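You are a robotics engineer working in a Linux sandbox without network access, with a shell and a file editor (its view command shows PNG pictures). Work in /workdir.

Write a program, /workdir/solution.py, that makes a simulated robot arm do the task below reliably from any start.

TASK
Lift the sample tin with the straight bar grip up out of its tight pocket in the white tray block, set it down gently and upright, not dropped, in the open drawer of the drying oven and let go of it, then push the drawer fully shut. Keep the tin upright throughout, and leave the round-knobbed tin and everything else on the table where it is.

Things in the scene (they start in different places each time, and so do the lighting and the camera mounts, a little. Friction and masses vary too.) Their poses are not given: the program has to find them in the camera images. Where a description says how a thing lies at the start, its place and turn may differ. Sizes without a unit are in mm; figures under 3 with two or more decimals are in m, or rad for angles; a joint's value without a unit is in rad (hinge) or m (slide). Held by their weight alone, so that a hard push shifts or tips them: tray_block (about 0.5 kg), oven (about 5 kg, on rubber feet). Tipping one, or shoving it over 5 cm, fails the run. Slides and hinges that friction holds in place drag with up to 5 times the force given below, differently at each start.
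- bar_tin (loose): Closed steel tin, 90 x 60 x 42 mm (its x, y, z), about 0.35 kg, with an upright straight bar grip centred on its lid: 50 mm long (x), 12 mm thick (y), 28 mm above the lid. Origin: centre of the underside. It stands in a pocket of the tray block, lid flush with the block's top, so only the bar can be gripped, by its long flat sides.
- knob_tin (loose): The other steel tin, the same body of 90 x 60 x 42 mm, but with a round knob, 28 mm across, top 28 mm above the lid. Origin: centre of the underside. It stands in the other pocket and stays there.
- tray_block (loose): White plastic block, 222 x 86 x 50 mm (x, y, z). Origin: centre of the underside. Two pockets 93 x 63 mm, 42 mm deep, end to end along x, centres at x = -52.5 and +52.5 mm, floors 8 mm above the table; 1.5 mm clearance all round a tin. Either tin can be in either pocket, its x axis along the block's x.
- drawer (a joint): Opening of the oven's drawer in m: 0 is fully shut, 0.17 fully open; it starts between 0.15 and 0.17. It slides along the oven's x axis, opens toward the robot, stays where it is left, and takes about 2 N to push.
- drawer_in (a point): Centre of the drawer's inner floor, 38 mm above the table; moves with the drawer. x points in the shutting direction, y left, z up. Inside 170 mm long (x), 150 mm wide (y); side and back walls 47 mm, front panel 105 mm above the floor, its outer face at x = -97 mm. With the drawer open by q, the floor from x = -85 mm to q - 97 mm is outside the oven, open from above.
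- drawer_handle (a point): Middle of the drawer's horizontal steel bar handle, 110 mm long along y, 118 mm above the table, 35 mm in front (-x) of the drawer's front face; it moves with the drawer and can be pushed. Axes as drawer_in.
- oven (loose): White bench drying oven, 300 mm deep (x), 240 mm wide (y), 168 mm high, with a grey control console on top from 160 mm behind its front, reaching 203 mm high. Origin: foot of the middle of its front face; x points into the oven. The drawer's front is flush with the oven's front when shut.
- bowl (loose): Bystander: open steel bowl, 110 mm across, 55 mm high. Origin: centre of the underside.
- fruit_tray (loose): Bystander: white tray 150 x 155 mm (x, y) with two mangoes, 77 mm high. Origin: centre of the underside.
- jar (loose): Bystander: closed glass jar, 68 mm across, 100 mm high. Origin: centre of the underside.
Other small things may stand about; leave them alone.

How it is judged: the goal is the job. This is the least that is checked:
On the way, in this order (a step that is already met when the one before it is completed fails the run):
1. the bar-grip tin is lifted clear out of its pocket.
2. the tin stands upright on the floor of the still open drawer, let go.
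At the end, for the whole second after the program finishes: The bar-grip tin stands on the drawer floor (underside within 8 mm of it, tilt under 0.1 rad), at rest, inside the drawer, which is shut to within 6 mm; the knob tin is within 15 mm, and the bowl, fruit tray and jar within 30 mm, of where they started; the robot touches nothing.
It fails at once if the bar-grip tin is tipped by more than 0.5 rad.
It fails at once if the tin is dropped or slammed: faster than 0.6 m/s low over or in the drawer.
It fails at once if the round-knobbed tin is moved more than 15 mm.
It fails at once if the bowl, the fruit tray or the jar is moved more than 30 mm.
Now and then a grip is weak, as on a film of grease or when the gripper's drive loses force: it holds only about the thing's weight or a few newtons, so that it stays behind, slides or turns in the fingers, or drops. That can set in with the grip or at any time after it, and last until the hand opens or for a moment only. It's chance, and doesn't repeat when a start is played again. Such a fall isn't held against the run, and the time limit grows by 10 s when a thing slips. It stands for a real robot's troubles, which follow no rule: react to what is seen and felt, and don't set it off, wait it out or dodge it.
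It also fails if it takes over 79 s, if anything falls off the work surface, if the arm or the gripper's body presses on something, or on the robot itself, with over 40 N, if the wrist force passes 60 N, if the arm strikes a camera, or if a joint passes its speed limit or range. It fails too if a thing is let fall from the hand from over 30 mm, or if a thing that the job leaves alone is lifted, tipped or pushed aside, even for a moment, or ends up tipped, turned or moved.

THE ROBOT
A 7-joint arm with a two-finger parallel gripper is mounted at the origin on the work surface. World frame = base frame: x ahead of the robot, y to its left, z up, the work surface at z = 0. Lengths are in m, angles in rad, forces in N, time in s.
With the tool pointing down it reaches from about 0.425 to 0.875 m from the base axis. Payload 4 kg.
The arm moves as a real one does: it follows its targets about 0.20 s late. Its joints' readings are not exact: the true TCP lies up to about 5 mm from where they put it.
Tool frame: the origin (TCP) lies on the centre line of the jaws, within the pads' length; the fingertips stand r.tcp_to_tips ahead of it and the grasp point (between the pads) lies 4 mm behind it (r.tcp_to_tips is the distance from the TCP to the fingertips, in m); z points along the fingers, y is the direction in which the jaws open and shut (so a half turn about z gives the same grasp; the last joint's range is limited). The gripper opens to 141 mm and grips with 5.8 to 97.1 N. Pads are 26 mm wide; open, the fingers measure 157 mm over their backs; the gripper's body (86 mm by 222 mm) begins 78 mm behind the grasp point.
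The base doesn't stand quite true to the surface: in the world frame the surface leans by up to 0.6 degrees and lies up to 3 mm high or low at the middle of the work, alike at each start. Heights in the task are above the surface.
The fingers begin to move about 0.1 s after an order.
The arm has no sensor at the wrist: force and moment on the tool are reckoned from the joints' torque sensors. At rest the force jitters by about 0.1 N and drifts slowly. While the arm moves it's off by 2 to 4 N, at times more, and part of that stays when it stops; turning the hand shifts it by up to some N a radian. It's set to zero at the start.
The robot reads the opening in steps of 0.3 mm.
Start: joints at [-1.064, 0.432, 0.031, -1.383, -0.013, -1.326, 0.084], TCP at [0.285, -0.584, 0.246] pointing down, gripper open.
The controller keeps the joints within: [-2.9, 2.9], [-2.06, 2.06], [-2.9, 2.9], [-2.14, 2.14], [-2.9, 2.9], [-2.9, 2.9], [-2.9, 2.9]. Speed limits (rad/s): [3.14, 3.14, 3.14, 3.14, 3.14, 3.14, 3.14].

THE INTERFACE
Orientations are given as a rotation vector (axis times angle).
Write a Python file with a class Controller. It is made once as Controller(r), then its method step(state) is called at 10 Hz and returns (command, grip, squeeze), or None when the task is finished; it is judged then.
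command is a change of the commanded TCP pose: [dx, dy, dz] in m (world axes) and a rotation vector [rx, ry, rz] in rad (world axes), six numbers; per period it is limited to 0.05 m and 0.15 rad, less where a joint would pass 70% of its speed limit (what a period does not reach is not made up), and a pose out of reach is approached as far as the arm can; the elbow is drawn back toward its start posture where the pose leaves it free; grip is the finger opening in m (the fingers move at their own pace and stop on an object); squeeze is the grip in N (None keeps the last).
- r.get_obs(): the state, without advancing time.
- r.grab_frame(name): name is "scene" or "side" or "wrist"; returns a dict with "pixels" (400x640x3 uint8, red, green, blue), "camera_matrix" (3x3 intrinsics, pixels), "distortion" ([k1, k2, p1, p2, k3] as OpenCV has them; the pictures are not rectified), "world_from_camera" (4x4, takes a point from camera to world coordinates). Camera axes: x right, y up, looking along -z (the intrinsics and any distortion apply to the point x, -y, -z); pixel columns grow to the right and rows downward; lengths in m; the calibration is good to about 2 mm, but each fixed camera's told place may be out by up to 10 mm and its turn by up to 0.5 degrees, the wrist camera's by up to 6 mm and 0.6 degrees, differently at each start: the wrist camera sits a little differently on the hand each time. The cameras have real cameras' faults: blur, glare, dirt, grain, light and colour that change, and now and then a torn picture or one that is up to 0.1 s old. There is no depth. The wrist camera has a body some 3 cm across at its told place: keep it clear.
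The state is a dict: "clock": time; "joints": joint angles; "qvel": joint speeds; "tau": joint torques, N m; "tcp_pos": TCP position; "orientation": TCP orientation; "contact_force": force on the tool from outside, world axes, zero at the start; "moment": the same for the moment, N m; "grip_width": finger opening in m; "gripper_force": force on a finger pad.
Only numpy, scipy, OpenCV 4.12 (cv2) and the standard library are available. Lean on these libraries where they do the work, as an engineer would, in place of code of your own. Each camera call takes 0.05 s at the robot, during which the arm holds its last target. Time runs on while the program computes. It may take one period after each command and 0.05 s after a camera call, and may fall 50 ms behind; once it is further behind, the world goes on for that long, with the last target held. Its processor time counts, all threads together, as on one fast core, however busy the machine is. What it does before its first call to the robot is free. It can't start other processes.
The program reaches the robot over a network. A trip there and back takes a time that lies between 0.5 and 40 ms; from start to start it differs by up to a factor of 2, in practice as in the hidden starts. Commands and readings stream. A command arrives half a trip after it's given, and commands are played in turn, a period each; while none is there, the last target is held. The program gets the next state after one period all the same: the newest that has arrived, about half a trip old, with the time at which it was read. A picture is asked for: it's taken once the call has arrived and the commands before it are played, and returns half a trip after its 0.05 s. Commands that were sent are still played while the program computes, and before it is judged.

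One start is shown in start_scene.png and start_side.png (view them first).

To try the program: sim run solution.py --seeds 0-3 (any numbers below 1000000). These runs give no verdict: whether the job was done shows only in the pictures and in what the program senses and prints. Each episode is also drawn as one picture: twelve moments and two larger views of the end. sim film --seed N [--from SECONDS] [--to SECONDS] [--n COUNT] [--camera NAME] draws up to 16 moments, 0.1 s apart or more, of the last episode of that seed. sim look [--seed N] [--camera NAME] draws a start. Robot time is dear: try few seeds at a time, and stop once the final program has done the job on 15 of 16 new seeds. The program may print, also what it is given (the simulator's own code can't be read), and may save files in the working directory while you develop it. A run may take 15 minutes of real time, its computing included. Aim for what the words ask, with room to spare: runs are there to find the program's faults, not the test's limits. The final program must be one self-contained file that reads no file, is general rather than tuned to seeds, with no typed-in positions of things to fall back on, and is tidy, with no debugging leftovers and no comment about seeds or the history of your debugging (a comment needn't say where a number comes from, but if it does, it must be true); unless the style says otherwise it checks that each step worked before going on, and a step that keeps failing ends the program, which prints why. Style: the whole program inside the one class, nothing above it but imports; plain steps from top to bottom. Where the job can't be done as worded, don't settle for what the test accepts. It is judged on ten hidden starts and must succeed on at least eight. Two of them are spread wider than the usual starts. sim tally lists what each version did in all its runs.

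View /workdir/start_scene.png

View /workdir/start_side.png

```bash
cd /workdir; ls -la; sim --help; sim run --help; sim look --help; sim film --help; nproc; python3 -c "import cv2,scipy,numpy;print(cv2.__version__,scipy.__version__,numpy.__version__)"
```

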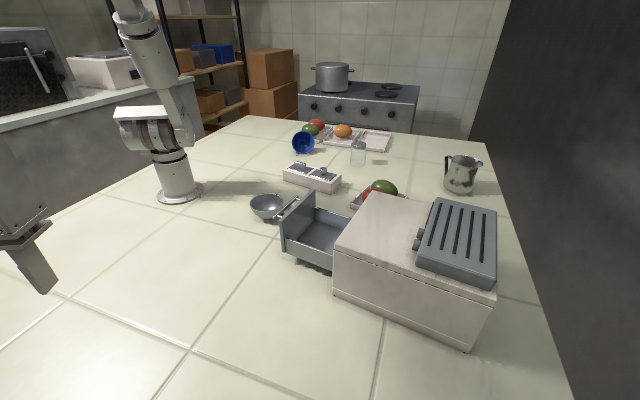

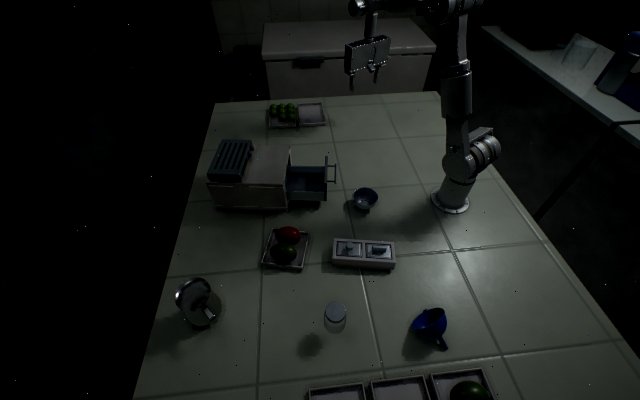

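```text
total 512
drwxr-xr-x  3 agent agent   4096 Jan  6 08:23 .
drwxr-xr-x 23 root  root    4096 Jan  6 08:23 ..
drwxr-xr-x  2 agent agent   4096 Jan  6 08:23 pics
-rw-r--r--  1 agent agent 314603 Jan  1  1970 start_scene.png
-rw-r--r--  1 agent agent 193643 Jan  1  1970 start_side.png
usage: sim [-h] {run,look,film,tally} ...

positional arguments:
  {run,look,film,tally}

options:
  -h, --help            show this help message and exit
usage: sim run [-h] [--seeds SEEDS] [--film] program

positional arguments:
  program

options:
  -h, --help     show this help message and exit
  --seeds SEEDS
  --film
usage: sim look [-h] [--seed SEED] [--camera CAMERA]

options:
  -h, --help       show this help message and exit
  --seed SEED
  --camera CAMERA
usage: sim film [-h] [--seed SEED] [--from START] [--to STOP] [--n N]
                [--camera CAMERA]

options:
  -h, --help       show this help message and exit
  --seed SEED
  --from START
  --to STOP
  --n N
  --camera CAMERA
4
4.12.0 1.16.1 2.3.5
```

```bash
cd /workdir; for s in 0 1; do sim look --seed $s; done; sim look --seed 0 --camera wrist; ls pics; sim tally
```

```text
picture: /workdir/pics/look_1.png
picture: /workdir/pics/look_2.png
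picture: /workdir/pics/look_3.png
look_1.png
look_2.png
look_3.png
no runs yet
```

View /workdir/pics/look_1.png

View /workdir/pics/look_2.png

View /workdir/pics/look_3.png

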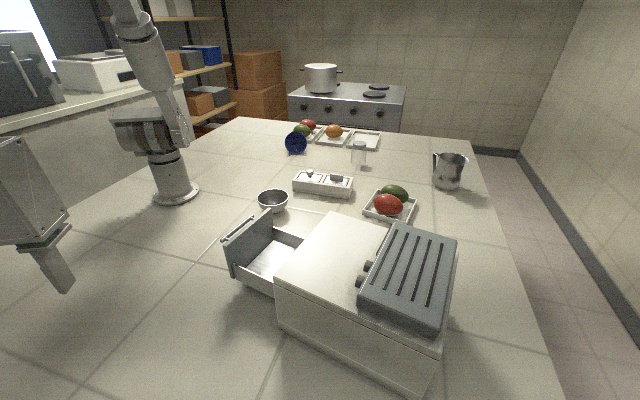

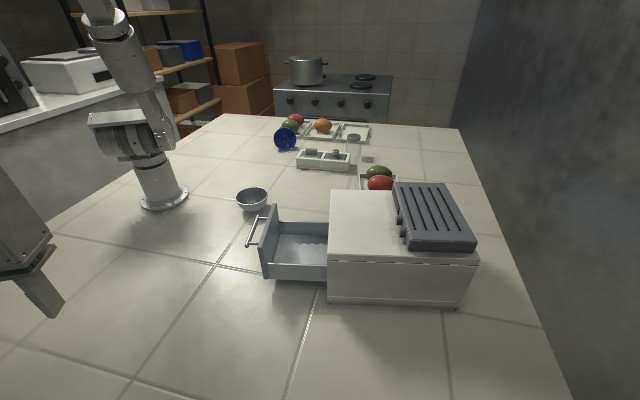

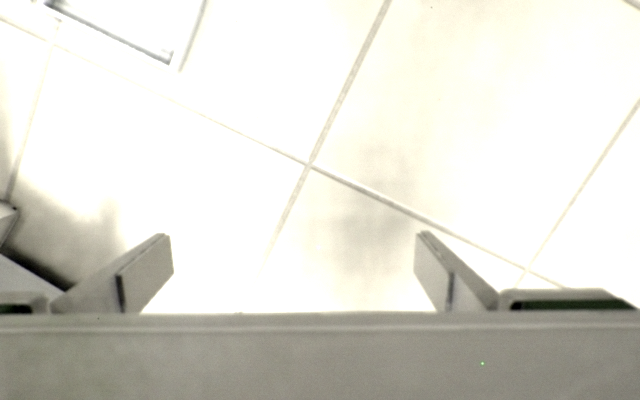

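```bash
cd /workdir; mkdir -p dev data; cat > dev/p0.py <<'E'
import numpy as np, pickle, time, os
class Controller:
    def __init__(s,r):
        s.r=r
        np.set_printoptions(precision=4,suppress=True)
        o=r.get_obs(); fr={}
        for n in ("scene","side","wrist"):
            fr[n]=r.grab_frame(n)
            print(n,fr[n]["camera_matrix"].ravel(),fr[n]["distortion"],"\n",fr[n]["world_from_camera"])
        print(o, r.tcp_to_tips, [a for a in dir(r) if a[0]!='_'])
        pickle.dump((o,fr),open("/workdir/data/start_%d.pkl"%(time.time()*1000),"wb"))
    def step(s,st): return None
E
sim run dev/p0.py --seeds 0-7 | cut -c1-900 | head -120; ls data
```

```text
seed 0: ran (1.51 s)
  peaks (forces smoothed over 0.04 s; joint_speed as a share of its limit): {'wrist_N': 0.83, 'joint_speed': 0.0}
  printed:
    scene [276.8148   0.     319.5      0.     276.8148 199.5      0.       0.
       1.    ] [ 0.001  -0.0002  0.      0.      0.    ] 
     [[ 0.9557 -0.165   0.2436  0.7832]
     [ 0.2941  0.52   -0.8019 -0.7004]
     [ 0.0056  0.8381  0.5456  0.572 ]
     [ 0.      0.      0.      1.    ]]
    side [289.15     0.     321.6278   0.     289.15   196.1      0.       0.
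       1.    ] [0. 0. 0. 0. 0.] 
     [[-0.9971 -0.0569  0.0496  0.6351]
     [ 0.0755 -0.7358  0.673   0.791 ]
     [-0.0018  0.6748  0.738   0.9431]
     [ 0.      0.      0.      1.    ]]
    wrist [360.3333   0.     320.3333   0.     360.1667 199.8333   0.       0.
       1.    ] [-0.028   0.0185  0.      0.      0.    ] 
     [[-0.8971  0.4286  0.1078  0.307 ]
     [-0.4419 -0.8674 -0.2287 -0.6597]
     [-0.0045 -0.2528  0.9675  0.4293]
     [ 0.      0.      0.      1.    ]]
    {'clock': 0.0, 'joints': array([-1.0608,  0.4373,  0.0342, -1.3881, -0.01  , -1.3235,  0.086 ]), 'qvel': array([-0.0053, -0.0083, -0.0033,  0.0052, -0.0047,  0.0005,  0.0011]), 'tau': array([ -0.135 , -33.6281,  -1.8916,  14.7486,  -1.1716,  -0.09  ,
             0.013 ]), 'tcp_pos': array([ 0.289 , -0.5808,  0.241 ]), 'orientation': array([-2.6609,  1.6559,  0.0065]), 'contact_force': array([0., 0., 0.]), 'moment': array([-0.0028, -0.0018, -0.0043]), 'gripper_force': 0.0, 'grip_width': 0.14067500000000002} 0.008 ['Unreachable', 'get_obs', 'grab_frame', 'tcp_to_tips']
seed 1: ran (1.53 s)
  peaks (forces smoothed over 0.04 s; joint_speed as a share of its limit): {'wrist_N': 0.83, 'joint_speed': 0.0}
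  printed:
    scene [276.8148   0.     319.5      0.     276.8148 199.5      0.       0.
       1.    ] [ 0.001  -0.0002  0.      0.      0.    ] 
     [[ 0.9699 -0.1299  0.2058  0.7691]
     [ 0.2431  0.5577 -0.7937 -0.6784]
     [-0.0117  0.8199  0.5725  0.5687]
     [ 0.      0.      0.      1.    ]]
    side [289.15     0.     321.6278   0.     289.15   196.1      0.       0.
       1.    ] [0. 0. 0. 0. 0.] 
     [[-0.9929 -0.0887  0.0793  0.6517]
     [ 0.119  -0.7258  0.6775  0.7881]
     [-0.0025  0.6821  0.7312  0.9394]
     [ 0.      0.      0.      1.    ]]
    wrist [360.3333   0.     320.3333   0.     360.1667 199.8333   0.       0.
       1.    ] [-0.028   0.0185  0.      0.      0.    ] 
     [[-0.897   0.4286  0.1078  0.307 ]
     [-0.4419 -0.8673 -0.2289 -0.6597]
     [-0.0046 -0.253   0.9674  0.4291]
     [ 0.      0.      0.      1.    ]]
    {'clock': 0.0, 'joints': array([-1.0608,  0.4373,  0.0342, -1.3881, -0.01  , -1.3235,  0.086 ]), 'qvel': array([-0.0052, -0.0081, -0.0021,  0.0057, -0.0047,  0.0001,  0.0012]), 'tau': array([ -0.1343, -33.6227,  -1.8891,  14.755 ,  -1.1668,  -0.088 ,
             0.0129]), 'tcp_pos': array([ 0.289 , -0.5808,  0.241 ]), 'orientation': array([-2.6609,  1.6559,  0.0065]), 'contact_force': array([0., 0., 0.]), 'moment': array([ 0.0042, -0.0096,  0.0028]), 'gripper_force': 0.0, 'grip_width': 0.14067500000000002} 0.008 ['Unreachable', 'get_obs', 'grab_frame', 'tcp_to_tips']
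seed 2: ran (1.53 s)
  peaks (forces smoothed over 0.04 s; joint_speed as a share of its limit): {'wrist_N': 0.83, 'joint_speed': 0.0}
  printed:
    scene [276.8148   0.     319.5      0.     276.8148 199.5      0.       0.
       1.    ] [ 0.001  -0.0002  0.      0.      0.    ] 
     [[ 0.9675 -0.1479  0.2053  0.7545]
     [ 0.2525  0.5129 -0.8204 -0.6709]
     [ 0.016   0.8456  0.5336  0.5626]
     [ 0.      0.      0.      1.    ]]
    side [289.15     0.     321.6278   0.     289.15   196.1      0.       0.
       1.    ] [0. 0. 0. 0. 0.] 
     [[-0.9977 -0.045   0.05    0.6378]
     [ 0.067  -0.7345  0.6753  0.8014]
     [ 0.0063  0.6771  0.7358  0.9483]
     [ 0.      0.      0.      1.    ]]
    wrist [360.3333   0.     320.3333   0.     360.1667 199.8333   0.       0.
       1.    ] [-0.028   0.0185  0.      0.      0.    ] 
     [[-0.897   0.4286  0.1078  0.307 ]
     [-0.4419 -0.8674 -0.2289 -0.6597]
     [-0.0046 -0.253   0.9675  0.4292]
     [ 0.      0.      0.      1.    ]]
    {'clock': 0.0, 'joints': array([-1.0608,  0.4373,  0.0342, -1.3881, -0.01  , -1.3235,  0.086 ]), 'qvel': array([-0.0043, -0.0078, -0.0024,  0.0047, -0.0047, -0.0003,  0.001 ]), 'tau': array([ -0.1351, -33.6276,  -1.8971,  14.7486,  -1.1701,  -0.0897,
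             0.0071]), 'tcp_pos': array([ 0.289 , -0.5808,  0.241 ]), 'orientation': array([-2.661 ,  1.6559,  0.0065]), 'contact_force': array([0., 0., 0.]), 'moment': array([ 0.0011,  0.0055, -0.003 ]), 'gripper_force': 0.0, 'grip_width': 0.14067500000000002} 0.008 ['Unreachable', 'get_obs', 'grab_frame', 'tcp_to_tips']
seed 3: ran (1.51 s)
  peaks (forces smoothed over 0.04 s; joint_speed as a share of its limit): {'wrist_N': 0.83, 'joint_speed': 0.0}
  printed:
    scene [276.8148   0.     319.5      0.     276.8148 199.5      0.       0.
       1.    ] [ 0.001  -0.0002  0.      0.      0.    ] 
     [[ 0.9628 -0.1483  0.2259  0.7728]
     [ 0.2702  0.5229 -0.8085 -0.6702]
     [ 0.0018  0.8394  0.5435  0.5636]
     [ 0.      0.      0.      1.    ]]
    side [289.15     0.     321.6278   0.     289.15   196.1      0.       0.
       1.    ] [0. 0. 0. 0. 0.] 
     [[-0.9945 -0.0752  0.0726  0.6524]
     [ 0.1045 -0.7371  0.6677  0.8054]
     [ 0.0034  0.6716  0.7409  0.9379]
     [ 0.      0.      0.      1.    ]]
    wrist [360.3333   0.     320.3333   0.     360.1667 199.8333   0.       0.
       1.    ] [-0.028   0.0185  0.      0.      0.    ] 
     [[-0.8971  0.4286  0.1078  0.307 ]
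     [-0.4419 -0.8674 -0.2287 -0.6597]
     [-0.0045 -0.2528  0.9675  0.4293]
     [ 0.      0.      0.      1.    ]]
    {'clock': 0.0, 'joints': array([-1.0608,  0.4373,  0.0342, -1.3881, -0.01  , -1.3235,  0.086 ]), 'qvel': array([-0.0046, -0.0077, -0.0029,  0.0049, -0.005 , -0.0008,  0.001 ]), 'tau': array([ -0.1296, -33.6253,  -1.8943,  14.7437,  -1.1703,  -0.0866,
             0.014 ]), 'tcp_pos': array([ 0.289 , -0.5808,  0.241 ]), 'orientation': array([-2.6609,  1.6559,  0.0065]), 'contact_force': array([0., 0., 0.]), 'moment': array([-0.0028, -0.0039, -0.006 ]), 'gripper_force': 0.0, 'grip_width': 0.14067500000000002} 0.008 ['Unreachable', 'get_obs', 'grab_frame', 'tcp_to_tips']
seed 4: ran (1.52 s)
  peaks (forces smoothed over 0.04 s; joint_speed as a share of its limit): {'wrist_N': 0.83, 'joint_speed': 0.0}
  printed:
    scene [276.8148   0.     319.5      0.     276.8148 199.5      0.       0.
       1.    ] [ 0.001  -0.0002  0.      0.      0.    ] 
     [[ 0.9394 -0.1906  0.285   0.7959]
     [ 0.3425  0.4855 -0.8044 -0.6807]
     [ 0.015   0.8532  0.5213  0.5614]
     [ 0.      0.      0.      1.    ]]
    side [289.15     0.     321.6278   0.     289.15   196.1      0.       0.
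       1.    ] [0. 0. 0. 0. 0.] 
     [[-0.9984 -0.0482  0.0309  0.628 ]
     [ 0.0564 -0.737   0.6735  0.7982]
     [-0.0097  0.6742  0.7385  0.9376]
     [ 0.      0.      0.      1.    ]]
    wrist [360.3333   0.     320.3333   0.     360.1667 199.8333   0.       0.
       1.    ] [-0.028   0.0185  0.      0.      0.    ] 
     [[-0.8971  0.4286  0.1078  0.307 ]
     [-0.4419 -0.8674 -0.2287 -0.6597]
     [-0.0045 -0.2528  0.9675  0.4293]
     [ 0.      0.      0.      1.    ]]
    {'clock': 0.0, 'joints': array([-1.0608,  0.4373,  0.0342, -1.3881, -0.01  , -1.3235,  0.0859]), 'qvel': array([-0.0049, -0.0083, -0.003 ,  0.0053, -0.0048, -0.0005,  0.001 ]), 'tau': array([ -0.1332, -33.632 ,  -1.8963,  14.7496,  -1.1727,  -0.0826,
             0.0058]), 'tcp_pos': array([ 0.289 , -0.5808,  0.241 ]), 'orientation': array([-2.661 ,  1.6559,  0.0065]), 'contact_force': array([0., 0., 0.]), 'moment': array([ 0.0111, -0.0079,  0.0119]), 'gripper_force': 0.0, 'grip_width': 0.14067500000000002} 0.008 ['Unreachable', 'get_obs', 'grab_frame', 'tcp_to_tips']
seed 5: ran (1.52 s)
  peaks (forces smoothed over 0.04 s; joint_speed as a share of its limit): {'wrist_N': 0.83, 'joint_speed': 0.0}
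  printed:
    scene [276.8148   0.     319.5      0.     276.8148 199.5      0.       0.
       1.    ] [ 0.001  -0.0002  0.      0.      0.    ] 
start_1799223898065.pkl
start_1799223898216.pkl
start_1799223899164.pkl
start_1799223899220.pkl
start_1799223904419.pkl
start_1799223904582.pkl
start_1799223905669.pkl
start_1799223906066.pkl
```

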